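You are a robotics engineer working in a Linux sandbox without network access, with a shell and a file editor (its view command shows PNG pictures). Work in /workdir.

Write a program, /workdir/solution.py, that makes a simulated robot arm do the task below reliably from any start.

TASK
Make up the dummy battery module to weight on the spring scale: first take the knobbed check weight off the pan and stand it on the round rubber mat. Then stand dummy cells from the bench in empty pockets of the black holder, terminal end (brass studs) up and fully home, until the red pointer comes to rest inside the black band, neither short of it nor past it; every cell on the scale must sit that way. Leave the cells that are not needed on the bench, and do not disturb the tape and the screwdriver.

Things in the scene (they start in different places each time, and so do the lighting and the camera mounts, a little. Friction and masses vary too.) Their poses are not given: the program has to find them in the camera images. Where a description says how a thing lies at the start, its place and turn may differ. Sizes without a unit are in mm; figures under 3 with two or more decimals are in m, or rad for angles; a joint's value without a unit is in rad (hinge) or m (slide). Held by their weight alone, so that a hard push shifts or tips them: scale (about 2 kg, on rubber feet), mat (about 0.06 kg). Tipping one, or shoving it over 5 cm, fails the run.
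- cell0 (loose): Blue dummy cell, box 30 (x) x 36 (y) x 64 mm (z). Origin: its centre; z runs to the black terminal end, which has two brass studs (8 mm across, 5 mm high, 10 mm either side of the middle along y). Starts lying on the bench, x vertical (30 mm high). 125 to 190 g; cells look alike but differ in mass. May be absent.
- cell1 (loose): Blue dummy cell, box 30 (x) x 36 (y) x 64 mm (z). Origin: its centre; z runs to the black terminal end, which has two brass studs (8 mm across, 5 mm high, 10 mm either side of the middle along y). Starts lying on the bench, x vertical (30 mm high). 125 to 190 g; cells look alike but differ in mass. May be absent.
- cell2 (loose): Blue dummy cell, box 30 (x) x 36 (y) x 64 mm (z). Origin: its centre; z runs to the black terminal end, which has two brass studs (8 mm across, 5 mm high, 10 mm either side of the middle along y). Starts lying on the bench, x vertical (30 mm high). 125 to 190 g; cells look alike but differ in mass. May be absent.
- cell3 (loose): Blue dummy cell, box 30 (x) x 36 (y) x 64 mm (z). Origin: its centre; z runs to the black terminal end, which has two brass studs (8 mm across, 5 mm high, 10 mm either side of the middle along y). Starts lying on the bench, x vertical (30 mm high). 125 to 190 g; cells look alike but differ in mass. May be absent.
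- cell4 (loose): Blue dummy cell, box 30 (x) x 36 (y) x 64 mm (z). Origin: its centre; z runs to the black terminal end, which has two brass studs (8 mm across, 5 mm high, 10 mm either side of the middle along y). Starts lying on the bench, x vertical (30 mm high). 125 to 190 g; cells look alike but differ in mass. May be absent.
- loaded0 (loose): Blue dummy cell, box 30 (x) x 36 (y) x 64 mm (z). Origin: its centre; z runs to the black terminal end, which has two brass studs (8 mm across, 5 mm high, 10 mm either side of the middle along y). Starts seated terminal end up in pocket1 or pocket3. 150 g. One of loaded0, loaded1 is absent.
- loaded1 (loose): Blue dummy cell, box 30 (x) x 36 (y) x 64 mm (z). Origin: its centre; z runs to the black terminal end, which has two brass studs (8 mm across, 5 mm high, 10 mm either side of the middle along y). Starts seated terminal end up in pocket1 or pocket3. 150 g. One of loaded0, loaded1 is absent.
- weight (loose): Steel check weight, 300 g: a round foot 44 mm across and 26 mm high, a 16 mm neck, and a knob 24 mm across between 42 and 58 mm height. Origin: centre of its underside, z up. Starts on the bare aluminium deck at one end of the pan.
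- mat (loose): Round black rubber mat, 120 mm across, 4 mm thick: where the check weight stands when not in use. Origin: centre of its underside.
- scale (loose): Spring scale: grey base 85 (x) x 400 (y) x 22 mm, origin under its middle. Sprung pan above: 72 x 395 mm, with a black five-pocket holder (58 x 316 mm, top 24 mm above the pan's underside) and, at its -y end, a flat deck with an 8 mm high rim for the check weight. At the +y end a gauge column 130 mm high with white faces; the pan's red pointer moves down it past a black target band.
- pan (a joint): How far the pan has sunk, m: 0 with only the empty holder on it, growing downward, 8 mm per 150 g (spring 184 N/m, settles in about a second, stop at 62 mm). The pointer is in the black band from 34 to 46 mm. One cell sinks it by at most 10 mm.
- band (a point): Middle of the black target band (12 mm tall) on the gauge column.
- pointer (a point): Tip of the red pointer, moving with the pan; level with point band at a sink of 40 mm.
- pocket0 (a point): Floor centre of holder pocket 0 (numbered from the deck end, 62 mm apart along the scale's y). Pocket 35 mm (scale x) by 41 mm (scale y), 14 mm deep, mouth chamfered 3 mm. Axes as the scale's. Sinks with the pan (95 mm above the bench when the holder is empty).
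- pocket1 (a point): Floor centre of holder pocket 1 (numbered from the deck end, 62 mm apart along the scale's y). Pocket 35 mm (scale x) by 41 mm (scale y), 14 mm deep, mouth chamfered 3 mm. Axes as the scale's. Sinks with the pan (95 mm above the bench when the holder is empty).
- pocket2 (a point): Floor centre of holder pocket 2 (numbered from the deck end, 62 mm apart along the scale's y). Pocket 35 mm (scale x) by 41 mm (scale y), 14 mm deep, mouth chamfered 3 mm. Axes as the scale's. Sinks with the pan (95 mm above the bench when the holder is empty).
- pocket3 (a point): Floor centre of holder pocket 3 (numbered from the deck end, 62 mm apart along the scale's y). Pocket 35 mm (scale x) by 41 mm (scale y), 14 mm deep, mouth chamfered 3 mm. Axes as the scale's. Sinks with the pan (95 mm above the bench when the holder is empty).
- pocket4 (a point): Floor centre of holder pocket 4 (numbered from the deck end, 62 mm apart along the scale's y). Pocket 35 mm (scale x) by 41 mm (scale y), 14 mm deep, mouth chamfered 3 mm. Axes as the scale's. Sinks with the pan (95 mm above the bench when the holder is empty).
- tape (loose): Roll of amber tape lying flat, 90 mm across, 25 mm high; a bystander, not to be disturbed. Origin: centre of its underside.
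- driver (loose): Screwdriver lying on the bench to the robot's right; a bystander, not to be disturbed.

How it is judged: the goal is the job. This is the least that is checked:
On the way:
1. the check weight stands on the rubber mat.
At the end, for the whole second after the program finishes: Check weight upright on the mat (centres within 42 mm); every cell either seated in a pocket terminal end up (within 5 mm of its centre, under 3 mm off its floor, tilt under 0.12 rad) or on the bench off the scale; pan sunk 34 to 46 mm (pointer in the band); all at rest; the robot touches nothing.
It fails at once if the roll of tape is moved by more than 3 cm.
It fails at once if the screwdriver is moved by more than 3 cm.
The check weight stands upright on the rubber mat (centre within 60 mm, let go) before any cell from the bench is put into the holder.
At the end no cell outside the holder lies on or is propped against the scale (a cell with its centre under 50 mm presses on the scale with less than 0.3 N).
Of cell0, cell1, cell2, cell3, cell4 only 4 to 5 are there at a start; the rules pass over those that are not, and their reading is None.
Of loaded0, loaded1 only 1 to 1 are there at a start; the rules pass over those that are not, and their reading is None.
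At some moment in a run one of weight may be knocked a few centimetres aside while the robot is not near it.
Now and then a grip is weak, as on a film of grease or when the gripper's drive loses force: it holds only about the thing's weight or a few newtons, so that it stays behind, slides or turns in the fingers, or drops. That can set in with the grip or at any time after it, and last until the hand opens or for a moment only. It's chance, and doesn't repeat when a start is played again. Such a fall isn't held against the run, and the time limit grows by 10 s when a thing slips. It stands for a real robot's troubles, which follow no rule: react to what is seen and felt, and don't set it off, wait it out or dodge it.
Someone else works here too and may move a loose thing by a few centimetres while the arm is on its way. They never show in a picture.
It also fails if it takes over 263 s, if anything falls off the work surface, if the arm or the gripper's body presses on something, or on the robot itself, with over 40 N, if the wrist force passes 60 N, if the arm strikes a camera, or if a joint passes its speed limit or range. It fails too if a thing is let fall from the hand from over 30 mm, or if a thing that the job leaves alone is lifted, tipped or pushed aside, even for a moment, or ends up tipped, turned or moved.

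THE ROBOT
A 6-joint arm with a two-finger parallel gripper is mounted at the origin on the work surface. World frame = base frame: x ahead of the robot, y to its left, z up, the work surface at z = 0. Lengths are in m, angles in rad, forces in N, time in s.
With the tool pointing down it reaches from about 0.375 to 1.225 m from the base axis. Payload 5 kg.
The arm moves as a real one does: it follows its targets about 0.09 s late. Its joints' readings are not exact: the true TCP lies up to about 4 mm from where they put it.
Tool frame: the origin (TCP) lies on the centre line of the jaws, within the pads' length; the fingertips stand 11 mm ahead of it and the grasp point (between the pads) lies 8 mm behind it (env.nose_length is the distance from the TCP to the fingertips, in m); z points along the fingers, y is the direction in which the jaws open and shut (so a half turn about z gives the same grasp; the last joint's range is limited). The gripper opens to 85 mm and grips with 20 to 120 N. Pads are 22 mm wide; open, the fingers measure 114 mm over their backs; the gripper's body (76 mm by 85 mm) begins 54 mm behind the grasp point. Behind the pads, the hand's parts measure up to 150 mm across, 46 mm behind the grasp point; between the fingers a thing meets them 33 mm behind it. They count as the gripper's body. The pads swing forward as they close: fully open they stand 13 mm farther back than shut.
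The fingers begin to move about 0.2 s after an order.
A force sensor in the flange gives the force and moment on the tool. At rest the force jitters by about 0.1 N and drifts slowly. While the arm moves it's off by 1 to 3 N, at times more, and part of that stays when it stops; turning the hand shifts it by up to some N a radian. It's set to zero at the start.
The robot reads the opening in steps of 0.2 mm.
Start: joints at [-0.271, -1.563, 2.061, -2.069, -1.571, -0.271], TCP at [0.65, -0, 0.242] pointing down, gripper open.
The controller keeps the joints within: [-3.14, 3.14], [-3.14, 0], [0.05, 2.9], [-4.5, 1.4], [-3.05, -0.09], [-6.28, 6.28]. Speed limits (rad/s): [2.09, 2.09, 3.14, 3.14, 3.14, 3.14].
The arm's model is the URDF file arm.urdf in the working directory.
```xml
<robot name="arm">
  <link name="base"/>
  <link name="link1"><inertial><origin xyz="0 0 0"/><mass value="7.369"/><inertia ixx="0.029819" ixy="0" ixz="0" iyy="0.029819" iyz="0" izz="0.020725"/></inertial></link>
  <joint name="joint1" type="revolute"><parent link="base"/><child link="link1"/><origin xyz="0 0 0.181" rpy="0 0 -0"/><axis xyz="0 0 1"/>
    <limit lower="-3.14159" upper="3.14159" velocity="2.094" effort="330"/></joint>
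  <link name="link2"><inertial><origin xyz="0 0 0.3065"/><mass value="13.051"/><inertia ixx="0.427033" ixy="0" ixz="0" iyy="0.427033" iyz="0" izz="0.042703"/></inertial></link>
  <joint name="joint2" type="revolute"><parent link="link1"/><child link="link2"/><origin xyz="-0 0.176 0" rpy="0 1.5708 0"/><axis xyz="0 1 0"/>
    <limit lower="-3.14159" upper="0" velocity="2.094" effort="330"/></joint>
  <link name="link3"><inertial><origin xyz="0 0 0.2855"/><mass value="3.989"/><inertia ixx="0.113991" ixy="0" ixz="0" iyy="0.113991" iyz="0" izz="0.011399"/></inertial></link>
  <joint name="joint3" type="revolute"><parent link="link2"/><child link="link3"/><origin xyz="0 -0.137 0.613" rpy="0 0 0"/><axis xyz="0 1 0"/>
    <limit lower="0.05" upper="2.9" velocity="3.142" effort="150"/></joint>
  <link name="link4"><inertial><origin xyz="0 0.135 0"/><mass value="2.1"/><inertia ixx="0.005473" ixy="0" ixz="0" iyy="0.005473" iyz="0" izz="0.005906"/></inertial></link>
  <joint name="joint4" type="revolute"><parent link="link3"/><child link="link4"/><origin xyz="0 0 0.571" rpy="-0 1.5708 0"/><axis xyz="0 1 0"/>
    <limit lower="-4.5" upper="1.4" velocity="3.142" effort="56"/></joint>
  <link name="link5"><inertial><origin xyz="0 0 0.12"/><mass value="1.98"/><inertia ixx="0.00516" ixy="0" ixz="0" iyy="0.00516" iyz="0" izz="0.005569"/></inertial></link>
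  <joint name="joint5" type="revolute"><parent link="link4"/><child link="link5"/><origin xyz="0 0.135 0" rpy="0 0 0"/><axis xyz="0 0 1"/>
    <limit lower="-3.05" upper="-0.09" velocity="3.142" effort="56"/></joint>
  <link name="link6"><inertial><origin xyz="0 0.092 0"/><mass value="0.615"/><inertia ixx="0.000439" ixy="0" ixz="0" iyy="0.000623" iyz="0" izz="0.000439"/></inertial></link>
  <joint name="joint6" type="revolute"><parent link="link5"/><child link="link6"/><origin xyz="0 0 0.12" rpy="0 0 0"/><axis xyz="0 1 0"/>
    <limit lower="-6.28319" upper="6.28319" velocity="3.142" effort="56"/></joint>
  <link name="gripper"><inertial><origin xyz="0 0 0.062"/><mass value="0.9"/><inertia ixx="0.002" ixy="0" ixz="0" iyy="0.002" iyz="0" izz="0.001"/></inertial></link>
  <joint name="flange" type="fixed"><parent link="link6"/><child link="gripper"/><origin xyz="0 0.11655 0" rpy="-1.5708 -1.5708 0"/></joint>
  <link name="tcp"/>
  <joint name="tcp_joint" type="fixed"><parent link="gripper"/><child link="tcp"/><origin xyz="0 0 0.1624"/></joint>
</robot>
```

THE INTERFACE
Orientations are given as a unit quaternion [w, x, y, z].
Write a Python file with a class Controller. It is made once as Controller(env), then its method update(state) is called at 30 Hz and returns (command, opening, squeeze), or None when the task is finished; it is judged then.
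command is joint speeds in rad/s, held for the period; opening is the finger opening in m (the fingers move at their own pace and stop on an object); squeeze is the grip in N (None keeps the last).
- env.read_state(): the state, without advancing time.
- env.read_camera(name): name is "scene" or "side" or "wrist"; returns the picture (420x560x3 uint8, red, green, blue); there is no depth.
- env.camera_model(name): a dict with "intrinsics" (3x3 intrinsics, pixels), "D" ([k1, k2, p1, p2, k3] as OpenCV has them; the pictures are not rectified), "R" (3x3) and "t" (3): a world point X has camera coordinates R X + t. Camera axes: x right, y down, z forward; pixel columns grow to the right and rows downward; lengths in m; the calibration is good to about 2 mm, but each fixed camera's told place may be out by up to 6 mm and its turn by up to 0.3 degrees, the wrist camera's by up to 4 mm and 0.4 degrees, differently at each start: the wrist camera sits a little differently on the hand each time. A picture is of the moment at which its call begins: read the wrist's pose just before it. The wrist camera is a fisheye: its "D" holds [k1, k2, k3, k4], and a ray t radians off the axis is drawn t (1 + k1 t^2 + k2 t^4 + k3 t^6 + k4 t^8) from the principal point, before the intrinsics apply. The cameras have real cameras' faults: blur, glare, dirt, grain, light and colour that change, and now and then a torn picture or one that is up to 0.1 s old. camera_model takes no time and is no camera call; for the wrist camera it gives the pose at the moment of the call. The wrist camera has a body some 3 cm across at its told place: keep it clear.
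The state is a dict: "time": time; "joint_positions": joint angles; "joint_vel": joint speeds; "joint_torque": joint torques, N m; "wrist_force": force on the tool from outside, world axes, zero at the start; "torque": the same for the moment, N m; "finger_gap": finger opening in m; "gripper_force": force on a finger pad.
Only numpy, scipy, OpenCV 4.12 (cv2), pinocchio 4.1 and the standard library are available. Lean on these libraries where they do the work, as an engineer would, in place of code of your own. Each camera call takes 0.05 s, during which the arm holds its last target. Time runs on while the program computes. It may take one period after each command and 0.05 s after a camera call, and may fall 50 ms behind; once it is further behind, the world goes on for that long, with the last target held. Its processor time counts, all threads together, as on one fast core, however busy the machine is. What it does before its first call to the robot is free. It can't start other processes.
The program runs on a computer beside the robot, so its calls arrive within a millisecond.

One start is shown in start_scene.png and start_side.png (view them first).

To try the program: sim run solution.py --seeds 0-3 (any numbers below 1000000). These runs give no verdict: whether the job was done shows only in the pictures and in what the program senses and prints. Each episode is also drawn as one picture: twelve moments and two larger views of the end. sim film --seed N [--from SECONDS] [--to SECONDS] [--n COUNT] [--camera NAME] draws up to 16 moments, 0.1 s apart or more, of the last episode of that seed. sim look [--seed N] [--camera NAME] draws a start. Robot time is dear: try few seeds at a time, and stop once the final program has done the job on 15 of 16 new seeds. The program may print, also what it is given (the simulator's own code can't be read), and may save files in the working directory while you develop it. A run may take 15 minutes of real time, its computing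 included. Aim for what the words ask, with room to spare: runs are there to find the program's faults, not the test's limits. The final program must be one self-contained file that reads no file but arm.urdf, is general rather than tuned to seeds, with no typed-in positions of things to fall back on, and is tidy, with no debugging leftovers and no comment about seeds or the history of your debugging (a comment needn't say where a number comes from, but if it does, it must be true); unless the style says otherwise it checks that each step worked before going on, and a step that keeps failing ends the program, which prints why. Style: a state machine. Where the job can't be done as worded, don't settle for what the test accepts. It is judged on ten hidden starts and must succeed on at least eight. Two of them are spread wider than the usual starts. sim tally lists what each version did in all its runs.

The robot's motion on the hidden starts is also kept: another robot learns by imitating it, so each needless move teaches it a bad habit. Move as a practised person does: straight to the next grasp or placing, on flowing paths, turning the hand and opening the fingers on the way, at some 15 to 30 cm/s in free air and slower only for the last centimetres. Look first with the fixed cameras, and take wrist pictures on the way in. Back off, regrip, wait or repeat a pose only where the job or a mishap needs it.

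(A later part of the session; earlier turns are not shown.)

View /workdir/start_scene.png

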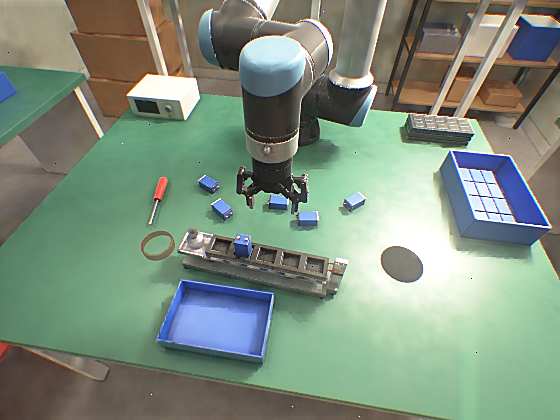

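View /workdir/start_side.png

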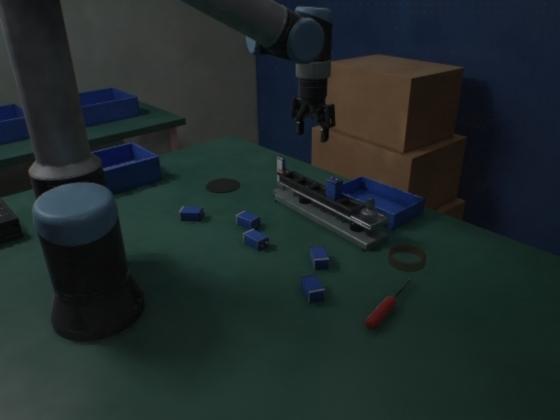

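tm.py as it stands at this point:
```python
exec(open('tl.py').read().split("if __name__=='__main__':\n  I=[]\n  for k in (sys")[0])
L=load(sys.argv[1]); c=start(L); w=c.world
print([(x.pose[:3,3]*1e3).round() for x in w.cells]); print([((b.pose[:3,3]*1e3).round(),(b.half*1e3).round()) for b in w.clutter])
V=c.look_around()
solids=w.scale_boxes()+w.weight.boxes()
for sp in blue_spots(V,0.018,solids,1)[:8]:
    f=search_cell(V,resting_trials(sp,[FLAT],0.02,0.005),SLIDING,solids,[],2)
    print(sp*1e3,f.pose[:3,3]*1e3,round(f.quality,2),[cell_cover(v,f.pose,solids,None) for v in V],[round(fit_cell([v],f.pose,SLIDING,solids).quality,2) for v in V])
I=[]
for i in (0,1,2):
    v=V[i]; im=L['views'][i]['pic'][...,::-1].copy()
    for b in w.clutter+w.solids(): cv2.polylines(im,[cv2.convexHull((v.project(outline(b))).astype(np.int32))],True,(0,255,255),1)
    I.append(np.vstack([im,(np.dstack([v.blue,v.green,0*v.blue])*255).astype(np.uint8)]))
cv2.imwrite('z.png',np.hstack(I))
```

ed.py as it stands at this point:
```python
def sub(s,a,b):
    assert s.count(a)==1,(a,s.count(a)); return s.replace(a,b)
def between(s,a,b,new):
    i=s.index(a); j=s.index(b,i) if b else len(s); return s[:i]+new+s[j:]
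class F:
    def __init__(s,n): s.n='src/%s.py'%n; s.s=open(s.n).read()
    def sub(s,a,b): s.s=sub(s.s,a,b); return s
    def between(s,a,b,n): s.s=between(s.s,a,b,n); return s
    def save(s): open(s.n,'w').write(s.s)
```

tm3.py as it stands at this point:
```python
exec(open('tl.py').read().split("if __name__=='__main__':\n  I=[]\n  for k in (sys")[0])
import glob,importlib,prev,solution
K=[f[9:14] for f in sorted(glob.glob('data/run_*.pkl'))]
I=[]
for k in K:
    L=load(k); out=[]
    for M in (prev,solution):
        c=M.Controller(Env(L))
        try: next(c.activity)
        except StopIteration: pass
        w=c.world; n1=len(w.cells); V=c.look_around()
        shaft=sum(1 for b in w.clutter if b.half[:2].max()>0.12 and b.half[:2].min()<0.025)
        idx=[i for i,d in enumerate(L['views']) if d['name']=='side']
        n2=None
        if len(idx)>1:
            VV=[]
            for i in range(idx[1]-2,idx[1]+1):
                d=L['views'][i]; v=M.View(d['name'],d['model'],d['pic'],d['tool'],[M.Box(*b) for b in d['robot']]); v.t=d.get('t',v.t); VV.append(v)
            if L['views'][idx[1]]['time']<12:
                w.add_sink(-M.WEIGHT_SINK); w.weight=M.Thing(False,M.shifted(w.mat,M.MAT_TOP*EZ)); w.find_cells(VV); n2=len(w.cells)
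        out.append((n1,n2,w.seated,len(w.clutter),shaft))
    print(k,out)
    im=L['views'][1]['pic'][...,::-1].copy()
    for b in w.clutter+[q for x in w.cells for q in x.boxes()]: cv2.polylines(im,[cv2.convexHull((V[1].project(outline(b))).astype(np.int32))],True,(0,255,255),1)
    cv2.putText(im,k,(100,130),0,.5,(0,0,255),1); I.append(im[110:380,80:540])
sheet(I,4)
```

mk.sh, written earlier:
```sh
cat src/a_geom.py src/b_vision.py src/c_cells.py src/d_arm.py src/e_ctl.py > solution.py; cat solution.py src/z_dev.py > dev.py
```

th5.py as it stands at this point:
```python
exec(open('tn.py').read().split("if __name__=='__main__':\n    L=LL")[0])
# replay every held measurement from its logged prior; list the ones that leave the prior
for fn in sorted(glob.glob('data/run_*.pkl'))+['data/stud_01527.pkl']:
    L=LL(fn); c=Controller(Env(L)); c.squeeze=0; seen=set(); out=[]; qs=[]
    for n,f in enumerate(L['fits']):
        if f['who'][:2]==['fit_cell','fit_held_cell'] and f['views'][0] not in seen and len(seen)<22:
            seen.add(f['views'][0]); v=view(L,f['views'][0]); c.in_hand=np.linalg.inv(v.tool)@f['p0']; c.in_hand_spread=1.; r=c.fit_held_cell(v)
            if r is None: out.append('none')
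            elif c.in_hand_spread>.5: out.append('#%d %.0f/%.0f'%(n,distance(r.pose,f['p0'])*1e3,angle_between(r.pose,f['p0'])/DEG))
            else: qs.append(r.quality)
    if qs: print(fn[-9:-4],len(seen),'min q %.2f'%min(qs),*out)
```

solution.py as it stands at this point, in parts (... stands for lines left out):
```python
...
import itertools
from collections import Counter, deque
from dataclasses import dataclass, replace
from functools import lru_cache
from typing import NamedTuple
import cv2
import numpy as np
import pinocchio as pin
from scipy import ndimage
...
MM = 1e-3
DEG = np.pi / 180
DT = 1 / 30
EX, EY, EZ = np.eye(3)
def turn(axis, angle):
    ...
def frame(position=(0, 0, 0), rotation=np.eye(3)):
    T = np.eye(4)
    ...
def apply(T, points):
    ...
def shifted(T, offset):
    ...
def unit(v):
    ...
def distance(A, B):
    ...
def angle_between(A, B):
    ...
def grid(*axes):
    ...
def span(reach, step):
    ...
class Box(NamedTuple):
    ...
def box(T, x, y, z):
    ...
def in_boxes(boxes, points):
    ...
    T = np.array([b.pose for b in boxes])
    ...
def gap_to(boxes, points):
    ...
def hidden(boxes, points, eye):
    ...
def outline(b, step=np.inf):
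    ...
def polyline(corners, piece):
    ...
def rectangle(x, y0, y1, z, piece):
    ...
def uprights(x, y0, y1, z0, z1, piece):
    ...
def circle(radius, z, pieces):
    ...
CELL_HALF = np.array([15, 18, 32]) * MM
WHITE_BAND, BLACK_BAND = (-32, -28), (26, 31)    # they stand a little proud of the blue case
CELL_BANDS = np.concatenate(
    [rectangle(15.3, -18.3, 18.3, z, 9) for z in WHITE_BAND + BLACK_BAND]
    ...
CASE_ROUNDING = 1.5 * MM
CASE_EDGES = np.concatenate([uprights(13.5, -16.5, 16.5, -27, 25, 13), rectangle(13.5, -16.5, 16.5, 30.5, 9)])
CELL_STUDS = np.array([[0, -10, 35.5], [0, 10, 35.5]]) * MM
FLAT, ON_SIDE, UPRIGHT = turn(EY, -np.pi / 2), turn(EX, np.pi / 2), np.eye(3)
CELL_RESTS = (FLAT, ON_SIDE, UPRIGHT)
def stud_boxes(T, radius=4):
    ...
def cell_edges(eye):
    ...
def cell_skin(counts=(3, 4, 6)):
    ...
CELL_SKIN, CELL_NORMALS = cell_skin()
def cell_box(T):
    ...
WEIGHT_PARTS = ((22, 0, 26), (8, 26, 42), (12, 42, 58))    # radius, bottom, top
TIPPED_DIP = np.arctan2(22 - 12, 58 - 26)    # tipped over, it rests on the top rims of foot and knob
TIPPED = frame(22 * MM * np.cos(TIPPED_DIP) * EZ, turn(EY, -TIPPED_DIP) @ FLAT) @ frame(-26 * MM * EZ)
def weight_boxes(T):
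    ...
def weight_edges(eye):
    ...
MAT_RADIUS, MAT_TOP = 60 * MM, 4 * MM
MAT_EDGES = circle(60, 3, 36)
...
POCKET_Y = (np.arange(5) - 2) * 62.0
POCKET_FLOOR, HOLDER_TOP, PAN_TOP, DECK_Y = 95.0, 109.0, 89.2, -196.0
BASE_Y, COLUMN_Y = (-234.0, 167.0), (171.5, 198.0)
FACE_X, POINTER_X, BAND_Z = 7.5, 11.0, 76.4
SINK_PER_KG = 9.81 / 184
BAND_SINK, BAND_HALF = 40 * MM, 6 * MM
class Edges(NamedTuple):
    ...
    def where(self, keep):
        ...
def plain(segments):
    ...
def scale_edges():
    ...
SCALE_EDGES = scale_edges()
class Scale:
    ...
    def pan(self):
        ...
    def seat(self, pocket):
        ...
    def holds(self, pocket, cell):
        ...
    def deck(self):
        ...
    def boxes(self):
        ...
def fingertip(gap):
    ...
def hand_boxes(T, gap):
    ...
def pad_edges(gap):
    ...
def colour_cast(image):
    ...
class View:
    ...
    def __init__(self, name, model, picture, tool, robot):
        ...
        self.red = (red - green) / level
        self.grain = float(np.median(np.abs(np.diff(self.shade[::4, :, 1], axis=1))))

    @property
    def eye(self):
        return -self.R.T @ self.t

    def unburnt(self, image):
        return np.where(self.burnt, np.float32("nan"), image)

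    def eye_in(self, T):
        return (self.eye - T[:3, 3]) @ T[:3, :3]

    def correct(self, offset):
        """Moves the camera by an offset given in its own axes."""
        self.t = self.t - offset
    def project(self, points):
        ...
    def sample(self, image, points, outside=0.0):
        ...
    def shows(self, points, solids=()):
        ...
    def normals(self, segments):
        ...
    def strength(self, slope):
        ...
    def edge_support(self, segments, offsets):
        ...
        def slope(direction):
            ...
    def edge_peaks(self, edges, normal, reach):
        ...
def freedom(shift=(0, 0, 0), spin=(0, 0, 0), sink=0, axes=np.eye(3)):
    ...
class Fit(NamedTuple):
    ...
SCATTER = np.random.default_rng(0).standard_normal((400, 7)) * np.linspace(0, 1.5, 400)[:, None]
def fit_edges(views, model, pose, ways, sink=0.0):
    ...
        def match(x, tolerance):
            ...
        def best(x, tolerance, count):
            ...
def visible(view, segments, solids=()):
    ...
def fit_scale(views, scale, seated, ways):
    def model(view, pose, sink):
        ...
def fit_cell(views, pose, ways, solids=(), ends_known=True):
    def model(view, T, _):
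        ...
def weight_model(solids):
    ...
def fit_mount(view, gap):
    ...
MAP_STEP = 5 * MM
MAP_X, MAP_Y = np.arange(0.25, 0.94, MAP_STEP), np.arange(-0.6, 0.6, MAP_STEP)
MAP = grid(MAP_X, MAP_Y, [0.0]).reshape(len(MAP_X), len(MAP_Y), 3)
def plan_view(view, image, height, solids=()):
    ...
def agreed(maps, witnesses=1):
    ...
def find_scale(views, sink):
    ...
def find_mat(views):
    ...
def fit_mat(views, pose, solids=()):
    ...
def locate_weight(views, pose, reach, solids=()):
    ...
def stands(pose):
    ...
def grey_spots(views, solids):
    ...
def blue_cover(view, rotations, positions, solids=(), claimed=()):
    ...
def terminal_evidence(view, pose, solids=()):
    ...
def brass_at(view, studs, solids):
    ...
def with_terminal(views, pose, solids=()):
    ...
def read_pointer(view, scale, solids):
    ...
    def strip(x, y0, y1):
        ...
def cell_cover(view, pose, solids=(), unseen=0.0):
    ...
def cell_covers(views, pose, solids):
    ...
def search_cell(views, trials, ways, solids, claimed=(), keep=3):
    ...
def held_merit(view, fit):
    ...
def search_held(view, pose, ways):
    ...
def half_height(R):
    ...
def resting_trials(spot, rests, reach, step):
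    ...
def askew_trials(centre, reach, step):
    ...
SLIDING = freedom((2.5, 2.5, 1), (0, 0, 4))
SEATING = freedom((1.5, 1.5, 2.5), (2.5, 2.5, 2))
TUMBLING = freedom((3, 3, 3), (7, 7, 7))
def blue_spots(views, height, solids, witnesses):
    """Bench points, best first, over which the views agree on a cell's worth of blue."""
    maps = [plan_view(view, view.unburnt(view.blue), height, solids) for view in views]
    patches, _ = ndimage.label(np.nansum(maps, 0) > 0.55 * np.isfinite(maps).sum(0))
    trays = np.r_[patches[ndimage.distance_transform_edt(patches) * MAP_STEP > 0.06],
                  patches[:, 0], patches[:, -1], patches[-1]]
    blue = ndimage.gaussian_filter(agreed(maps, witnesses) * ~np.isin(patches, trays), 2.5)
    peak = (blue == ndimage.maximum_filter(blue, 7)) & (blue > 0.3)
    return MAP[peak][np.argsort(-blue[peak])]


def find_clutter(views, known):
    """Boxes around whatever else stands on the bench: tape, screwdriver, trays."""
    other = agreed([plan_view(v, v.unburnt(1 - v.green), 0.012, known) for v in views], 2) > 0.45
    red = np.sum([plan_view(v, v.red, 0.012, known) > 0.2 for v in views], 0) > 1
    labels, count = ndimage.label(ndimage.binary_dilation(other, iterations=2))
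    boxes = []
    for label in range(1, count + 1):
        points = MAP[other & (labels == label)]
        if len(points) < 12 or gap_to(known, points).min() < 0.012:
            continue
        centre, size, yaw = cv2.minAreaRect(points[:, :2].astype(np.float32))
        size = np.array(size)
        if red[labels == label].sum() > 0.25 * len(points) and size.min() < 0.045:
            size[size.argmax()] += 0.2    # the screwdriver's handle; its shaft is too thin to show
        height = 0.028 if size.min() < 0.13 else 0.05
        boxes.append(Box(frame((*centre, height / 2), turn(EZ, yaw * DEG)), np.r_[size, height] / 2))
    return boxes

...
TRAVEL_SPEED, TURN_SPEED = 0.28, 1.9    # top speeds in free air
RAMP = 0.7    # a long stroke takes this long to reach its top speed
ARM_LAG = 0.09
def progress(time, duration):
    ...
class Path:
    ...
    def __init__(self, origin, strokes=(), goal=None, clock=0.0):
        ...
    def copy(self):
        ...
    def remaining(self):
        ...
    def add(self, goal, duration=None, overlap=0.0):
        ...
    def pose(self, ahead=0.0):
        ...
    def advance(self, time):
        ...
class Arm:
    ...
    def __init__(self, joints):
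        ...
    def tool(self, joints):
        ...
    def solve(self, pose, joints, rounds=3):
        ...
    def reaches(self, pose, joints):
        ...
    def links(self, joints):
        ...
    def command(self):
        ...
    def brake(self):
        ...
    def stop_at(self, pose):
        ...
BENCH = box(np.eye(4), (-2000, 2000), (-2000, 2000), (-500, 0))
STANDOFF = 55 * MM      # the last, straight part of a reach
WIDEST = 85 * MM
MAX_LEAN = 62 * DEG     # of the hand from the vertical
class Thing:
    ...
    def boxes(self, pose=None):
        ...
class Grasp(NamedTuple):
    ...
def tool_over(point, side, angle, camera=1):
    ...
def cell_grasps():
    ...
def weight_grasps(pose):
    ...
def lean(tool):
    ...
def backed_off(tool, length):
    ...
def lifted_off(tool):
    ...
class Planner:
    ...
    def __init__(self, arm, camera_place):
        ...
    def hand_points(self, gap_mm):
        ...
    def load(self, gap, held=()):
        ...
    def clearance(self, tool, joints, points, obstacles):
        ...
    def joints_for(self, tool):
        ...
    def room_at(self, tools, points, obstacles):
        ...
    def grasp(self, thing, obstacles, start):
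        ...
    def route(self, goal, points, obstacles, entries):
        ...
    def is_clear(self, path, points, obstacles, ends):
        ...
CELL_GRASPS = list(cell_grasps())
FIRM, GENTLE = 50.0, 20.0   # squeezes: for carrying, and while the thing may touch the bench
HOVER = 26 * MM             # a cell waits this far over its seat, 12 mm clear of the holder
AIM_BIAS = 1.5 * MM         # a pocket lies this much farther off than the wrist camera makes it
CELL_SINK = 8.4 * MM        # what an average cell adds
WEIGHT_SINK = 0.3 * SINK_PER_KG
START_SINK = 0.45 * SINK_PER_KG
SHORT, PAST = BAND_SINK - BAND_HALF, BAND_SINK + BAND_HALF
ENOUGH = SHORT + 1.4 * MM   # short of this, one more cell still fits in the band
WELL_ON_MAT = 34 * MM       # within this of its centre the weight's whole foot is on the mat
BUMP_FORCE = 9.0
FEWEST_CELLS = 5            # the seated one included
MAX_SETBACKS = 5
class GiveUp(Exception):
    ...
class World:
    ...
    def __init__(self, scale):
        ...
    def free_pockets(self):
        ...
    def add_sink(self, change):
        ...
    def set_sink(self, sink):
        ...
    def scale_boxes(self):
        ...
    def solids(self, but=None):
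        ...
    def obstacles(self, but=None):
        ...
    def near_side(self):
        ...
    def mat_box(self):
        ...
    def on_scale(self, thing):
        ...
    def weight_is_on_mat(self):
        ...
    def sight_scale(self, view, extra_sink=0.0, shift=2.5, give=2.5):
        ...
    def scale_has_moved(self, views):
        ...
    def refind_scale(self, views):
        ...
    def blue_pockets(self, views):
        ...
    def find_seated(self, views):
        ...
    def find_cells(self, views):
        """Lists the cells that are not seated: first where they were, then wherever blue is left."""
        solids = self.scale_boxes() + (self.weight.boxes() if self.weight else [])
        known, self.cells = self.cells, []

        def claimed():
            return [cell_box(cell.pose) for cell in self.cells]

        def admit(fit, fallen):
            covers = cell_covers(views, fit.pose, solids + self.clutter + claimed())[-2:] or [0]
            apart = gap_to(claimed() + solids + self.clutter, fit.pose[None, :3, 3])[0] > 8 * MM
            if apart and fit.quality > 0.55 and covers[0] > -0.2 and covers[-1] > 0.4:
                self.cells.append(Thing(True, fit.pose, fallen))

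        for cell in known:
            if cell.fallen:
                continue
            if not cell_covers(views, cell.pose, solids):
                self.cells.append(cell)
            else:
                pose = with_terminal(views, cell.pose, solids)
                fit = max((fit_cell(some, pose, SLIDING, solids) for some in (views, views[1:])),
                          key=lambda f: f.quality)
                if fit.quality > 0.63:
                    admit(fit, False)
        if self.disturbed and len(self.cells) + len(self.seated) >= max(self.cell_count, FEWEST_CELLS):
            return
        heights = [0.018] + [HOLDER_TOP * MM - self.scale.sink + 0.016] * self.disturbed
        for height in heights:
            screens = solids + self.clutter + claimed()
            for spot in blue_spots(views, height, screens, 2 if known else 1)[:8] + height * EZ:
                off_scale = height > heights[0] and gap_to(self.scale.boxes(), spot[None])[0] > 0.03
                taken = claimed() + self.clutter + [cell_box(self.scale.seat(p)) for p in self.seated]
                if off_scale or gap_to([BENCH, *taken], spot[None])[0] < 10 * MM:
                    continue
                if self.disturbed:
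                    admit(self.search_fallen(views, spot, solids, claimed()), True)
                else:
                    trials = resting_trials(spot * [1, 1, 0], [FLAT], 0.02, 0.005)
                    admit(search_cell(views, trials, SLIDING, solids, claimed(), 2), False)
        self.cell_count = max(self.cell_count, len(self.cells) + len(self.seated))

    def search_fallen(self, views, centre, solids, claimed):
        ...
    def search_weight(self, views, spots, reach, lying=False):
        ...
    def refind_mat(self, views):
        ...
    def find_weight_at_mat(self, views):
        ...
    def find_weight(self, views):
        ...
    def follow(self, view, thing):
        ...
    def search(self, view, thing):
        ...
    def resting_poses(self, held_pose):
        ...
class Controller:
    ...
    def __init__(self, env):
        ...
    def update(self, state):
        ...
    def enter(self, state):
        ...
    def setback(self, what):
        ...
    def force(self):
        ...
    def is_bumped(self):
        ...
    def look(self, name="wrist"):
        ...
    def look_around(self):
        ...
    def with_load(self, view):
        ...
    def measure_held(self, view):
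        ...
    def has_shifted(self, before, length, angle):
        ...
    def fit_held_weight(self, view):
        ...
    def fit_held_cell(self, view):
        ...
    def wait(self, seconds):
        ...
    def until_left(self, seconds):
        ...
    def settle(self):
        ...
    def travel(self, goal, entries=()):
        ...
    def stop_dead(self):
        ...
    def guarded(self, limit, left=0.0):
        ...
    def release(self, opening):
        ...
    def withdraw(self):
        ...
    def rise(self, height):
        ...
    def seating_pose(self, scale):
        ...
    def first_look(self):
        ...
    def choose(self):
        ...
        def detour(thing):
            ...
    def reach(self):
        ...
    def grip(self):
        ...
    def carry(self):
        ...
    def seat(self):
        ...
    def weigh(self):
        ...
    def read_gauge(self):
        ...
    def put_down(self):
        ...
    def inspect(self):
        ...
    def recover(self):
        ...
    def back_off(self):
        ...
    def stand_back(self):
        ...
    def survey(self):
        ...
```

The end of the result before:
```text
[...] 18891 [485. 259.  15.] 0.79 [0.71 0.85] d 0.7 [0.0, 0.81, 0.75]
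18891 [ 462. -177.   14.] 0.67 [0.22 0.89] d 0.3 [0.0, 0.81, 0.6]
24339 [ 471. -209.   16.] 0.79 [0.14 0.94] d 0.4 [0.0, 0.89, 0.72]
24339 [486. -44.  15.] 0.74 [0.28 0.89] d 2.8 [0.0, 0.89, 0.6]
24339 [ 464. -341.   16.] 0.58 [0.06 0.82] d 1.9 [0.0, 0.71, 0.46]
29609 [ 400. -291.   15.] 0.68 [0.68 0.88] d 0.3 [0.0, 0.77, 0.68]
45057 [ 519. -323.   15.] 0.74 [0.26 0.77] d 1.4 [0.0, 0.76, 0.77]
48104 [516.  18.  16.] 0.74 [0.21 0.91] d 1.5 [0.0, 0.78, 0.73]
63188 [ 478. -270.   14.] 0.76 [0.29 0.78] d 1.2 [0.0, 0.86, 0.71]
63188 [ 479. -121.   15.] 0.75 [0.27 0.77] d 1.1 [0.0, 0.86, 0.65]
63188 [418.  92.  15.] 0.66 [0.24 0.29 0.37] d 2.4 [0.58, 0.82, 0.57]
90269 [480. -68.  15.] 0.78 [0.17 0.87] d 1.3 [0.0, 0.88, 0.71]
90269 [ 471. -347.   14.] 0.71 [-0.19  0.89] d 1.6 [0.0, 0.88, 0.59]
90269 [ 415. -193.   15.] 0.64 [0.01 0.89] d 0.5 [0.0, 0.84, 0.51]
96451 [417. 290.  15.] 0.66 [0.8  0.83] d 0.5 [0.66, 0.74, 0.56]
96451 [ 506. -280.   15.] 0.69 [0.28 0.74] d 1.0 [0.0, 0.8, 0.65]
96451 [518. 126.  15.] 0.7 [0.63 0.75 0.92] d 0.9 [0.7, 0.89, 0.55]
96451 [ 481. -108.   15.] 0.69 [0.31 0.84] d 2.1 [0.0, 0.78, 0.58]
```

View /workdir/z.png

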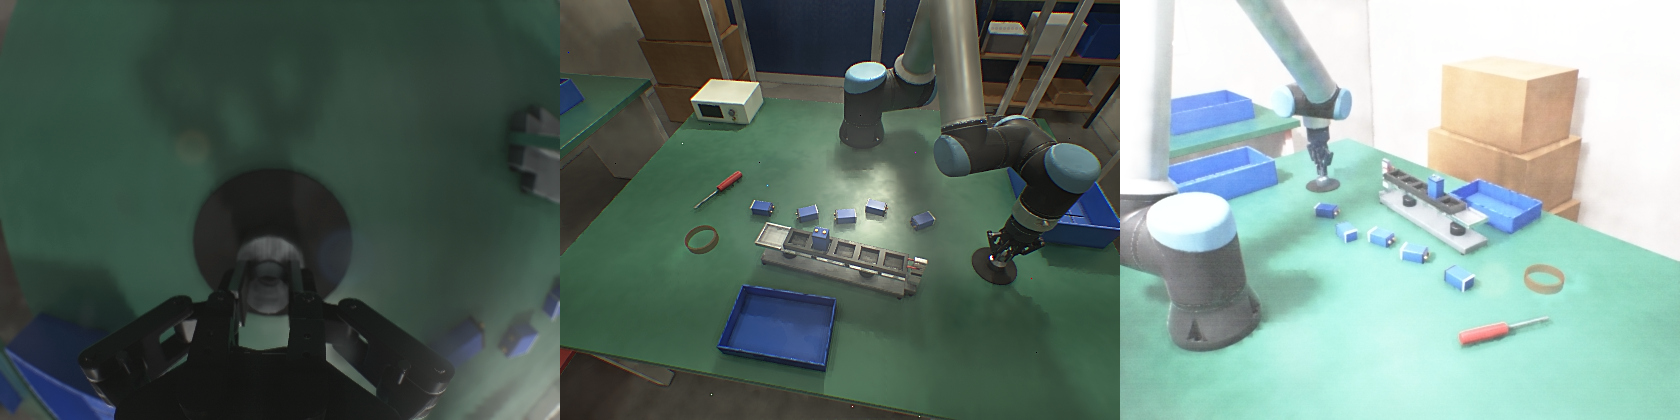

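```bash
cd /workdir && python3 tm.py 18891
```

View /workdir/z.png

```text
[array([459., -24.,  15.]), array([477., 113.,  15.]), array([485., 259.,  15.]), array([ 462., -177.,   14.])]
[(array([398., 575.,  14.]), array([20., 72., 14.])), (array([ 432., -436.,   14.]), array([159.,  16.,  14.])), (array([ 450., -303.,   14.]), array([32., 30., 14.])), (array([ 690., -400.,   14.]), array([45., 45., 14.])), (array([ 835., -108.,   25.]), array([127.,  75.,  25.]))]
[460. -20.   0.] [459.03 -23.64  14.57] 0.79 [np.float64(0.9675983412141782), np.float64(0.7568463969067877), np.float64(0.602472394726705)] [np.float64(0.92), np.float64(0.89), np.float64(0.69)]
[475. 115.   0.] [477.25 113.03  14.92] 0.77 [np.float64(0.9221594169666766), np.float64(0.8095351599390291), np.float64(0.6577660195391024)] [np.float64(0.81), np.float64(0.85), np.float64(0.66)]
[480. 260.   0.] [485.3  259.45  15.27] 0.72 [np.float64(0.5068191658811068), np.float64(0.8403087890527847), np.float64(0.6289753095745935)] [np.float64(0.69), np.float64(0.81), np.float64(0.76)]
[ 465. -170.    0.] [ 462.34 -176.91   14.49] 0.74 [None, np.float64(0.8340785532881922), np.float64(0.5530680153258468)] [0.0, np.float64(0.81), np.float64(0.72)]
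[ 460. -300.    0.] [ 454.2  -305.87   14.41] 0.68 [None, np.float64(0.922741650851847), np.float64(-0.40659875950900015)] [np.float64(0.9), np.float64(0.88), np.float64(0.62)]
```

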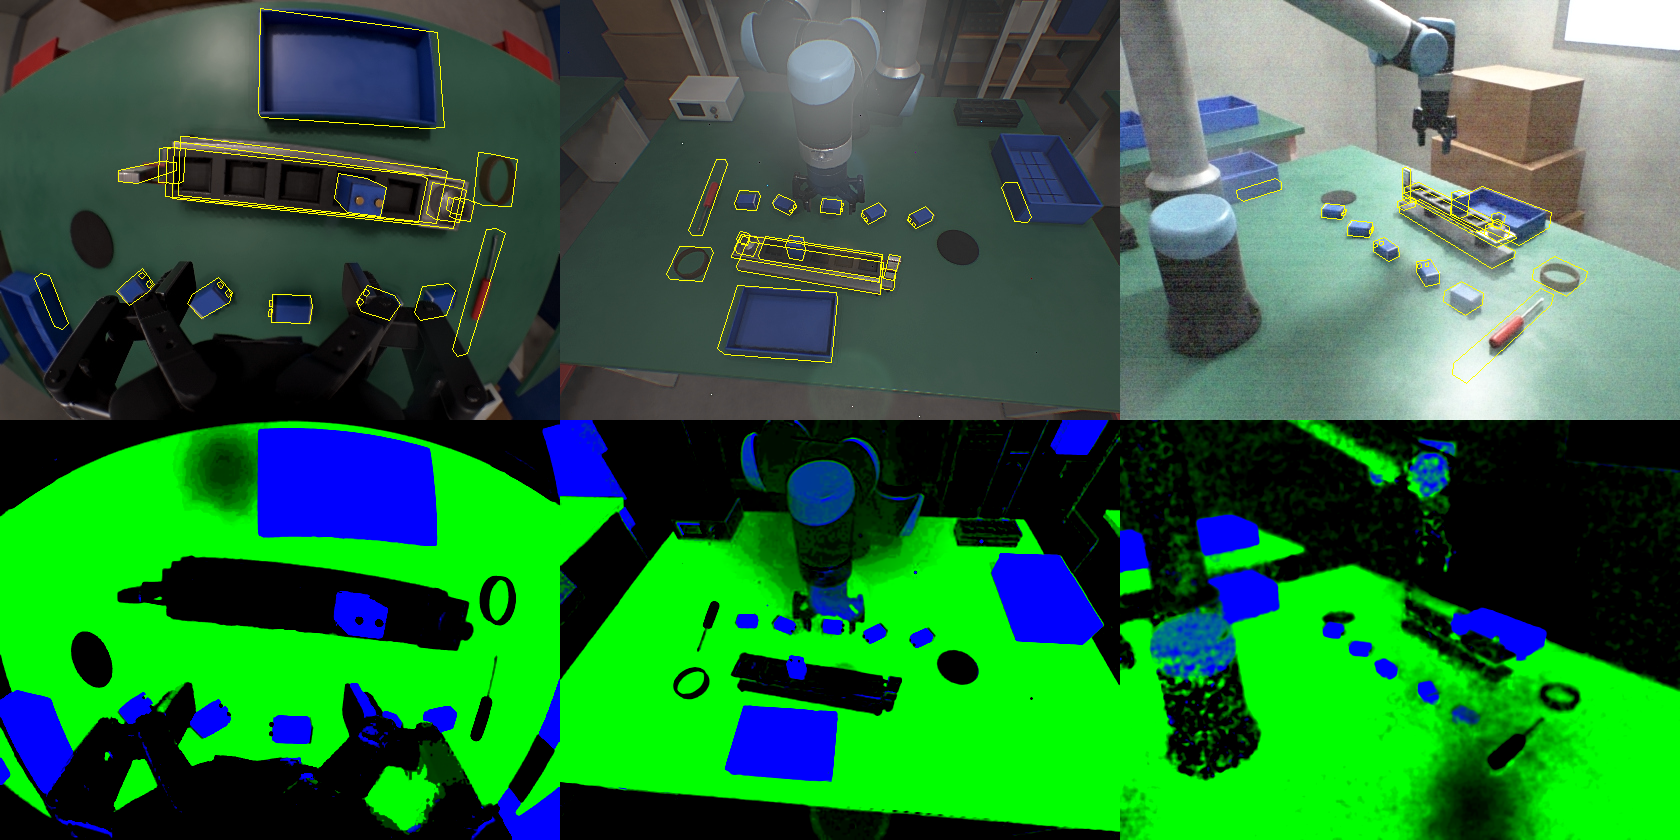

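```bash
cd /workdir && cat > p26.py <<'E'
from ed import F
f=F('c_cells')
f.sub('''    """Bench points, best first, over which the views agree on a cell's worth of blue."""
    maps = [plan_view(view, view.unburnt(view.blue), height, solids) for view in views]
    patches, _ = ndimage.label(np.nansum(maps, 0) > 0.55 * np.isfinite(maps).sum(0))
''','''    """Bench points, best first, over which the views show a cell's worth of blue.  Sheen can take
    the colour out of one view, so only the green of the bench counts against a point."""
    maps = [plan_view(view, view.blue - view.green, height, solids) for view in views]
    seen = np.isfinite(maps).sum(0)
    share = np.nansum(maps, 0).clip(0) / np.maximum(seen, 1)
    patches, _ = ndimage.label(share > 0.3)
''').sub("agreed(maps, witnesses) * ~np.isin(patches, trays)","share * (seen >= witnesses) * ~np.isin(patches, trays)").sub("(blue > 0.3)\n","(blue > 0.35)\n").sub(
"plan_view(v, v.unburnt(1 - v.green), 0.012, known)","plan_view(v, np.where(v.burnt, np.nan, 1 - v.green), 0.012, known)").save()
F('b_vision').sub("""    def unburnt(self, image):
        return np.where(self.burnt, np.float32("nan"), image)

""","").save()
f=F('e_ctl')
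f.sub("""        known, self.cells = self.cells, []
""","""        fixtures = [b for b in self.clutter if b.half.max() > 0.06]    # the rest may be cells after all
        known, self.cells = self.cells, []
""").sub("""            covers = cell_covers(views, fit.pose, solids + self.clutter + claimed())[-2:] or [0]
            apart = gap_to(claimed() + solids + self.clutter, fit.pose[None, :3, 3])[0] > 8 * MM
            if apart and fit.quality > 0.55 and covers[0] > -0.2 and covers[-1] > 0.4:
                self.cells.append(Thing(True, fit.pose, fallen))
""","""            covers = cell_covers(views, fit.pose, solids + fixtures + claimed())[-2:] or [0]
            apart = gap_to(claimed() + solids + fixtures, fit.pose[None, :3, 3])[0] > 8 * MM
            if apart and fit.quality > 0.55 and sum(covers) > 0.2 and covers[-1] > 0.4:
                self.cells.append(Thing(True, fit.pose, fallen))
                self.clutter = [b for b in self.clutter if distance(b.pose, fit.pose) > 15 * MM]
""").sub("""            if not cell_covers(views, cell.pose, solids):
                self.cells.append(cell)
            else:
                pose = with_terminal(views, cell.pose, solids)
""","""            covers, count = cell_covers(views, cell.pose, solids), len(self.cells)
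            if covers:
                pose = with_terminal(views, cell.pose, solids)
""").sub("""                    admit(fit, False)
""","""                    admit(fit, False)
            if len(self.cells) == count and (not covers or (covers[-1] > 0.2 and not self.disturbed)):
                self.cells.append(cell)    # seen too poorly to say that it has moved
""").sub("screens = solids + self.clutter + claimed()","screens = solids + fixtures + claimed()").sub("taken = claimed() + self.clutter + [","taken = claimed() + fixtures + [").save()
E
python3 p26.py && sh mk.sh && python3 tm3.py; head -30 tn.py tn2.py tn3.py tq.py | cut -c1-260
```

```text
01527 [(5, 5, [1], 4, 1), (5, 5, [1], 4, 1)]
05210 [(4, 4, [1], 4, 1), (4, 4, [1], 4, 1)]
05376 [(4, 4, [1], 5, 1), (4, 4, [1], 5, 1)]
08766 [(5, 5, [1], 4, 1), (5, 5, [1], 4, 1)]
17278 [(5, 5, [1], 4, 1), (5, 5, [1], 4, 1)]
18891 [(4, 4, [1], 5, 1), (5, 5, [1], 4, 1)]
23083 [(4, 4, [1], 4, 1), (4, 4, [1], 4, 1)]
24339 [(5, 5, [1], 6, 1), (5, 5, [1], 6, 1)]
25262 [(5, 5, [1], 4, 1), (5, 5, [1], 4, 1)]
26462 [(4, 4, [3], 4, 1), (4, 4, [3], 4, 1)]
29609 [(5, 5, [1], 3, 1), (5, 5, [1], 3, 1)]
36579 [(4, 4, [1], 4, 1), (4, 4, [1], 4, 1)]
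42936 [(4, 4, [3], 4, 1), (4, 4, [3], 4, 1)]
45057 [(5, 5, [1], 4, 1), (5, 5, [1], 4, 1)]
48104 [(4, 4, [3], 4, 1), (4, 4, [3], 4, 1)]
57138 [(5, 5, [3], 4, 1), (5, 5, [3], 4, 1)]
63188 [(5, 4, [1], 5, 1), (5, 5, [1], 5, 1)]
85224 [(4, 4, [1], 4, 1), (4, 4, [1], 4, 1)]
89822 [(5, 5, [3], 4, 1), (5, 5, [3], 4, 1)]
90269 [(4, 3, [3], 9, 0), (4, 4, [3], 8, 1)]
96451 [(5, 5, [1], 6, 1), (5, 5, [1], 6, 1)]
97168 [(5, 5, [3], 4, 1), (5, 5, [3], 4, 1)]
==> tn.py <==
exec(open('tl.py').read().split("if __name__=='__main__':\n  I=")[0])
def LL(f):
    L=pickle.load(open(f,'rb'))
    for d in L['views']: d['pic']=cv2.imdecode(d['pic'],1)
    return L
if __name__=='__main__':
    L=LL('data/nograsp_25262.pkl'); c=start(L); w=c.world; w.set_sink(.008); I=[]
    for ids in ((4,5,6),(7,8,9)):
        V=[view(L,i) for i in ids]; S=w.solids(w.weight)+w.clutter
        print(busy_spots(V,S)[:6]*1e3)
        grey=agreed([plan_view(v,1-v.green-v.blue,.02,S) for v in V],2)
        edges=[cv2.morphologyEx(v.shade[...,0],cv2.MORPH_GRADIENT,np.ones((3,3))) for v in V]
        busy=agreed([plan_view(v,e,.02,S) for v,e in zip(V,edges)],2)
        I+=[cv2.resize(np.dstack([np.clip(m*255,0,255)]*3).astype(np.uint8),(720,420),interpolation=0) for m in (grey,busy*4)]
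        I+=[np.pad(L['views'][ids[0]]['pic'][...,::-1],((0,0),(0,160),(0,0))),np.pad(L['views'][ids[2]]['pic'][...,::-1],((0,0),(0,160),(0,0)))]
    sheet(I,2)
    L=LL('data/noroom_26462.pkl'); c=start(L); w=c.world; w.set_sink(.012); f=L['fits'][121]; v=view(L,f['views'][0]); tk=[t for t in L['ticks'] if t['time']>20][0]
    c.state=tk; c.arm=Arm(tk['joint_positions']); c.planner.arm=c.arm; c.in_hand=np.linalg.inv(v.tool)@f['pose']; w.weight.pose=w.mat; w.cells.pop(-1); w.held=Thing(True,f['pose'])
    P=c.planner.load(tk['finger_gap'],w.held.boxes(c.in_hand)); print(tk['finger_gap'],c.planner.clearance(v.tool,c.arm.joints,P,w.obstacles()))
    c.rise(.035); path=c.arm.path.copy(); path.add(shifted(v.tool,.03*EZ),overlap=.5)
    print([round(c.planner.clearance(path.pose(t),c.arm.solve(path.pose(t),c.arm.joints),P,w.obstacles())*1e3) for t in np.arange(0,1.1,.1)], c.travel(shifted(v.tool,.03*EZ)))

==> tn2.py <==
exec(open('tn.py').read().split("if __name__=='__main__':\n    L=LL")[0])
L=LL('data/nograsp_25262.pkl'); c=start(L); w=c.world; w.set_sink(.008); I=[]
for ids in ((4,5,6),(7,8,9)):
    V=[view(L,i) for i in ids]; w.weight=Thing(False,frame((.528,-.08,.1)),True); t=time.process_time(); print(w.find_weight(V),w.weight.pose[:3],time.process_time()-t)
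    for v in V: I.append(draw(v,weight_model(w.solids(w.weight))(v,w.weight.pose,0).segments,size=(400,400),pad=10))
    print([fit_edges([v],weight_model(w.solids(w.weight)),w.weight.pose,freedom((1,1,1)))[2:] for v in V])
    t=time.process_time(); g=c.planner.grasp(w.weight,w.obstacles(w.weight),c.arm.path.goal); print(g and (g.cost,g.opening,lean(w.weight.pose@g.tool)/DEG),time.process_time()-t)
    print([round(1e3*c.planner.room_at([backed_off(w.weight.pose@g.tool,d) for d in (.055,.027,0)],c.planner.load(.036),w.obstacles(w.weight))) for g in weight_grasps(w.weight.pose)])
sheet(I,3)
for yaw in (0,90,180,270):
    w.weight.pose=frame((.42,.35,0),turn(EZ,yaw*DEG))@TIPPED; g=c.planner.grasp(w.weight,w.obstacles(w.weight),c.arm.path.goal); print(g and (g.cost,g.opening,lean(w.weight.pose@g.tool)/DEG))
    print([round(1e3*c.planner.room_at([backed_off(w.weight.pose@g.tool,d) for d in (.055,.027,0)],c.planner.load(g.width+.012),w.obstacles(w.weight))) for g in weight_grasps(w.weight.pose)])

==> tn3.py <==
exec(open('tn.py').read().split("if __name__=='__main__':\n    L=LL")[0])
for fn,p in (('lost_17278',(.55,0,.1)),('lost_17278',(.53,.12,.1)),('nograsp_25262',(.528,-.07,.1))):
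  L=LL('data/%s.pkl'%fn); c=start(L); w=c.world; w.set_sink(.008)
  for ids in ((4,5,6),(7,8,9),(10,11,12)):
    V=[view(L,i) for i in ids]; w.weight=Thing(False,frame(p),True); t=time.process_time(); print(fn,w.find_weight(V),w.weight.pose[:3,3]*1e3,w.weight.pose[2,2].round(2),round(time.process_time()-t,1), c.planner.grasp(w.weight,w.obstacles(w.weight),c.arm.path.
L=LL('data/lost_97168.pkl'); c=start(L); w=c.world; w.set_sink(.008); w.disturbed=True; w.weight.pose=w.mat
for ids in ((12,13,14),(15,16,17),(18,19,20),(48,49,50)):
    if ids[0]==48: w.seated=[0,1,2,3]; w.set_sink(.032)
    t=time.process_time(); w.find_cells([view(L,i) for i in ids]); print([(*(x.pose[:3,3]*1e3).round().tolist(),x.fallen) for x in w.cells],time.process_time()-t)

==> tq.py <==
exec(open('tl.py').read().split("if __name__=='__main__':\n  I=")[0])
sc=search_cell
def search_cell(views,trials,ways,solids,claimed=(),keep=3):
    f=sc(views,trials,ways,solids,claimed,keep); print(trials[0][1].mean(0)*1e3,f.pose[:3,3]*1e3,round(f.quality,2),[cell_cover([v],f.pose,solids,claimed) for v in views],[round(fit_cell([v],f.pose,ways,solids).quality,2) for v in views]); return f
start(L_(sys.argv[1]))
```

```bash
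cd /workdir && cat > tm5.py <<'E'
exec(open('tl.py').read().split("if __name__=='__main__':\n  I=[]\n  for k in (sys")[0])
import glob,re,prev,solution
from multiprocessing import Pool
def job(f):
    L=pickle.load(open(f,'rb')); res=[]
    for d in L['views']:
        if d['pic'].ndim<3: d['pic']=cv2.imdecode(d['pic'],1)
    idx=[i for i,d in enumerate(L['views']) if d['name']=='side'][2:]
    idx=idx[:3]+idx[3:][-1:]
    for j in idx:
        out=[]
        for M in (prev,solution):
            c=M.Controller(Env(L))
            try: next(c.activity)
            except StopIteration: pass
            w=c.world; VV=[]
            for i in range(j-2,j+1):
                d=L['views'][i]; v=M.View(d['name'],d['model'],d['pic'],d['tool'],[M.Box(*b) for b in d['robot']]); v.t=d.get('t',v.t); VV.append(v)
            w.weight=M.Thing(False,M.shifted(w.mat,M.MAT_TOP*EZ)); w.disturbed=True; w.cell_count=9; w.seated=[]
            w.refind_scale(VV); w.find_seated(VV); t=time.process_time(); w.find_cells(VV)
            out.append((w.seated,sorted((*(x.pose[:3,3]*100).round().astype(int).tolist(),int(x.fallen)) for x in w.cells),round(time.process_time()-t,1)))
        res.append('%s t=%.0f %s %s'%(f[5:-4],L['views'][j]['time'],out[1],'' if out[0][0]==out[1][0] and len(out[0][1])==len(out[1][1]) else '  <<< was %s'%(out[0],)))
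    return res
if __name__=='__main__':
    cv2.setNumThreads(0)
    for f in sorted(glob.glob('data/run_*.pkl')+glob.glob('data/lost_*.pkl')+glob.glob('data/noroom_*.pkl')+glob.glob('data/held_*.pkl')+glob.glob('data/stud_*.pkl')):
        print('\n'.join(job(f)),flush=True)
E
timeout 1500 python3 tm5.py
```

```text
held_29609 t=52 ([0, 1, 2, 3, 4], [(40, -29, 2, 0)], 1.2) 
held_29609 t=59 ([0, 1, 2, 3, 4], [(40, -29, 2, 0)], 1.1) 
held_29609 t=59 ([0, 1, 2, 3, 4], [(40, -29, 2, 0)], 0.2) 
lost_17278 t=15 ([1], [(42, -21, 1, 0), (42, -4, 2, 0), (43, 18, 1, 0), (47, -28, 1, 0), (48, 8, 1, 0)], 2.2) 
lost_17278 t=24 ([1], [(42, -21, 1, 0), (42, -4, 2, 0), (43, 18, 1, 0), (47, -28, 1, 0), (48, 8, 1, 0)], 1.3) 
lost_17278 t=33 ([1], [(42, -21, 1, 0), (42, -4, 2, 0), (43, 18, 1, 0), (47, -28, 1, 0), (48, 8, 1, 0)], 2.1) 
lost_17278 t=52 ([1], [(42, -21, 1, 0), (42, -4, 2, 0), (43, 18, 1, 0), (47, -28, 1, 0), (48, 8, 1, 0)], 2.2) 
lost_97168 t=16 ([3], [(41, 10, 2, 0), (44, -1, 2, 0), (47, -26, 2, 0), (49, -16, 2, 0)], 0.4) 
lost_97168 t=19 ([3], [(41, 10, 2, 0), (44, -1, 2, 0), (46, -26, 2, 0), (49, -16, 2, 0)], 1.3) 
lost_97168 t=22 ([3], [(41, 10, 2, 0), (44, -1, 2, 0), (46, -26, 2, 0), (49, -16, 2, 0)], 1.4) 
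lost_97168 t=76 ([0, 1, 2, 3, 4], [], 0.2) 
noroom_26462 t=13 ([3], [(40, -26, 2, 0), (43, -2, 2, 0), (49, 22, 2, 0), (50, -21, 1, 0)], 1.1) 
run_01527 t=14 ([1], [(40, -32, 2, 0), (41, 14, 1, 0), (49, -20, 1, 0), (49, 19, 1, 0), (53, -8, 2, 0)], 1.1) 
run_01527 t=23 ([1], [(40, -32, 2, 0), (41, 14, 1, 0), (49, -20, 1, 0), (53, -8, 2, 0)], 2.2) 
run_01527 t=25 ([1], [(40, -32, 2, 0), (41, 14, 1, 0), (49, -20, 1, 0), (53, -8, 2, 0)], 2.2) 
run_01527 t=35 ([1], [(40, -32, 2, 0), (41, 14, 1, 0), (49, -20, 1, 0), (53, -8, 2, 0)], 0.4)   <<< was ([1], [(40, -32, 2, 0), (41, 14, 1, 0), (49, -20, 1, 0), (53, -8, 2, 0), (64, -9, 12, 1)], 1.2)
run_05210 t=31 ([0, 1, 2], [(45, -29, 2, 0), (57, 8, 13, 1)], 1.2) 
run_05210 t=41 ([0, 1, 2, 3], [(45, -29, 2, 0)], 3.0) 
run_05210 t=51 ([0, 1, 2, 3, 4], [], 0.3) 
run_05210 t=51 ([0, 1, 2, 3, 4], [], 0.3) 
run_05376 t=41 ([0, 1, 2, 3, 4], [], 2.5) 
run_05376 t=41 ([0, 1, 2, 3, 4], [], 2.1) 
run_08766 t=41 ([3], [(46, -28, 2, 0), (64, -10, 10, 1)], 4.6) 
run_08766 t=47 ([0, 1, 2, 3, 4], [(46, -28, 2, 0)], 2.0) 
run_08766 t=47 ([0, 1, 2, 3, 4], [(46, -28, 2, 0)], 2.0) 
run_17278 t=15 ([1], [(42, -21, 1, 0), (42, -4, 2, 0), (43, 18, 1, 0), (47, -28, 1, 0), (48, 8, 1, 0)], 2.2) 
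run_17278 t=24 ([1], [(42, -21, 1, 0), (42, -4, 2, 0), (43, 18, 1, 0), (47, -28, 1, 0), (48, 8, 1, 0)], 1.3) 
run_17278 t=33 ([1], [(42, -21, 1, 0), (42, -4, 2, 0), (43, 18, 1, 0), (47, -28, 1, 0), (48, 8, 1, 0)], 2.1) 
run_17278 t=52 ([1], [(42, -21, 1, 0), (42, -4, 2, 0), (43, 18, 1, 0), (47, -28, 1, 0), (48, 8, 1, 0)], 2.2) 
run_18891 t=41 ([0, 1, 2, 3, 4], [(45, -31, 1, 0)], 1.2)   <<< was ([0, 1, 2, 3, 4], [], 0.3)
run_18891 t=48 ([0, 1, 2, 3, 4], [(45, -31, 1, 0)], 1.9)   <<< was ([0, 1, 2, 3, 4], [], 0.2)
run_18891 t=48 ([0, 1, 2, 3, 4], [(45, -31, 1, 0)], 0.2)   <<< was ([0, 1, 2, 3, 4], [], 0.2)
run_23083 t=15 ([1], [(41, -27, 2, 0), (47, -1, 1, 0), (49, -21, 2, 0), (57, 5, 1, 1)], 2.2) 
run_23083 t=24 ([1], [(41, -27, 2, 0), (47, 0, 2, 0), (49, -21, 2, 0), (51, 12, 1, 1)], 1.3) 
run_23083 t=38 ([0, 1], [(41, -27, 2, 0), (51, -1, 2, 1), (51, 12, 1, 1)], 0.7) 
run_23083 t=66 ([0, 1, 2, 3, 4], [], 2.8) 
run_24339 t=62 ([0, 1, 2, 3, 4], [(46, -34, 2, 1)], 2.1) 
run_24339 t=69 ([0, 1, 2, 3, 4], [(46, -34, 2, 1)], 2.0) 
run_24339 t=69 ([0, 1, 2, 3, 4], [(46, -34, 2, 1)], 2.9) 
run_25262 t=10 ([1], [(46, -11, 2, 0), (47, 23, 2, 0), (48, -32, 2, 0), (48, 6, 2, 0), (52, -5, 1, 0)], 1.3) 
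run_25262 t=13 ([1], [(46, -11, 2, 0), (47, 23, 2, 0), (48, -32, 2, 0), (48, 6, 2, 0), (52, -5, 1, 0)], 1.3) 
run_25262 t=15 ([1], [(46, -11, 2, 0), (47, 23, 2, 0), (48, -32, 2, 0), (48, 6, 2, 0), (52, -5, 1, 0)], 1.3) 
run_25262 t=21 ([1], [(46, -11, 2, 0), (47, 23, 2, 0), (48, -32, 2, 0), (48, 6, 2, 0), (52, -5, 1, 0)], 1.2) 
run_26462 t=13 ([3], [(40, -26, 2, 0), (43, -2, 2, 0), (49, 22, 2, 0), (50, -21, 1, 0)], 1.0) 
run_26462 t=24 ([0, 3], [(40, -26, 2, 0), (43, -2, 2, 0), (50, -21, 1, 0)], 0.4) 
run_26462 t=49 ([0, 1, 2, 3, 4], [], 2.7) 
run_26462 t=49 ([0, 1, 2, 3, 4], [], 2.0) 
run_29609 t=52 ([0, 1, 2, 3, 4], [(40, -29, 2, 0)], 1.1) 
run_29609 t=59 ([0, 1, 2, 3, 4], [(40, -29, 2, 0)], 1.1) 
run_29609 t=59 ([0, 1, 2, 3, 4], [(40, -29, 2, 0)], 0.2) 
run_36579 t=8 ([1], [(38, -30, 1, 0), (44, -19, 2, 0), (44, -4, 2, 0), (50, 4, 2, 0)], 0.2) 
run_36579 t=46 ([0, 1, 2, 3, 4], [], 3.8) 
run_36579 t=46 ([0, 1, 2, 3, 4], [], 3.6) 
run_42936 t=41 ([], [(67, -16, 9, 1)], 4.3) 
run_42936 t=43 ([0, 1, 2, 3, 4], [], 0.3) 
run_42936 t=50 ([0, 1, 2, 3, 4], [], 0.3) 
run_42936 t=50 ([0, 1, 2, 3, 4], [], 0.3) 
run_45057 t=42 ([0, 1, 2, 3, 4], [(53, -13, 2, 0)], 0.3) 
run_45057 t=42 ([0, 1, 2, 3, 4], [(53, -13, 2, 0)], 0.3) 
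run_48104 t=63 ([0, 1, 2, 3, 4], [], 2.9) 
run_48104 t=73 ([0, 1, 2, 3, 4], [], 0.3) 
run_48104 t=73 ([0, 1, 2, 3, 4], [], 1.2) 
run_57138 t=40 ([0, 1, 2, 3, 4], [(45, -33, 2, 0)], 5.6) 
run_57138 t=40 ([0, 1, 2, 3, 4], [(45, -33, 2, 0)], 5.3) 
run_63188 t=41 ([0, 1, 2, 3, 4], [(42, 9, 2, 0)], 3.5) 
run_63188 t=47 ([0, 1, 2, 3, 4], [(42, 9, 2, 0)], 1.7) 
run_63188 t=47 ([0, 1, 2, 3, 4], [(42, 9, 1, 0)], 1.8) 
run_85224 t=41 ([0, 1, 2, 3, 4], [], 2.6) 
run_85224 t=41 ([0, 1, 2, 3, 4], [], 1.9) 
run_89822 t=48 ([0, 1, 2, 3, 4], [(46, -8, 2, 0)], 2.7) 
run_89822 t=55 ([0, 1, 2, 3, 4], [(46, -9, 2, 0)], 2.6) 
run_89822 t=55 ([0, 1, 2, 3, 4], [(46, -9, 2, 0)], 2.6) 

run_96451 t=15 ([1], [(42, 29, 1, 0), (48, -11, 2, 0), (50, -28, 1, 0), (52, 13, 1, 0)], 0.4)   <<< was ([1], [(42, 29, 1, 0), (48, -11, 2, 0), (50, -28, 1, 0), (52, 13, 1, 0), (65, -14, 15, 1)], 1.2)
run_96451 t=24 ([0, 1], [(42, 29, 1, 0), (48, -11, 2, 0), (50, -28, 1, 0), (52, 13, 1, 0)], 0.2) 
run_96451 t=56 ([0, 1, 2, 3], [(48, -11, 2, 0), (49, 22, 3, 1)], 0.5) 
run_96451 t=56 ([0, 1, 2, 3], [(48, -11, 2, 0), (49, 22, 3, 1)], 0.5) 
run_97168 t=16 ([3], [(41, 10, 2, 0), (44, -1, 2, 0), (47, -26, 2, 0), (49, -16, 2, 0)], 0.4) 
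run_97168 t=19 ([3], [(41, 10, 2, 0), (44, -1, 2, 0), (46, -26, 2, 0), (49, -16, 2, 0)], 1.1) 
run_97168 t=22 ([3], [(41, 10, 2, 0), (44, -1, 2, 0), (46, -26, 2, 0), (49, -16, 2, 0)], 1.1) 
run_97168 t=76 ([0, 1, 2, 3, 4], [], 0.2) 
stud_01527 t=14 ([1], [(40, -32, 2, 0), (41, 14, 1, 0), (49, -20, 1, 0), (49, 19, 1, 0), (53, -8, 2, 0)], 0.9) 
stud_01527 t=23 ([1], [(40, -32, 2, 0), (41, 14, 1, 0), (49, -20, 1, 0), (53, -8, 2, 0)], 1.9) 
stud_01527 t=25 ([1], [(40, -32, 2, 0), (41, 14, 1, 0), (49, -20, 1, 0), (53, -8, 2, 0)], 1.9) 
stud_01527 t=35 ([1], [(40, -32, 2, 0), (41, 14, 1, 0), (49, -20, 1, 0), (53, -8, 2, 0)], 0.4)   <<< was ([1], [(40, -32, 2, 0), (41, 14, 1, 0), (49, -20, 1, 0), (53, -8, 2, 0), (64, -9, 12, 1)], 1.2)
```

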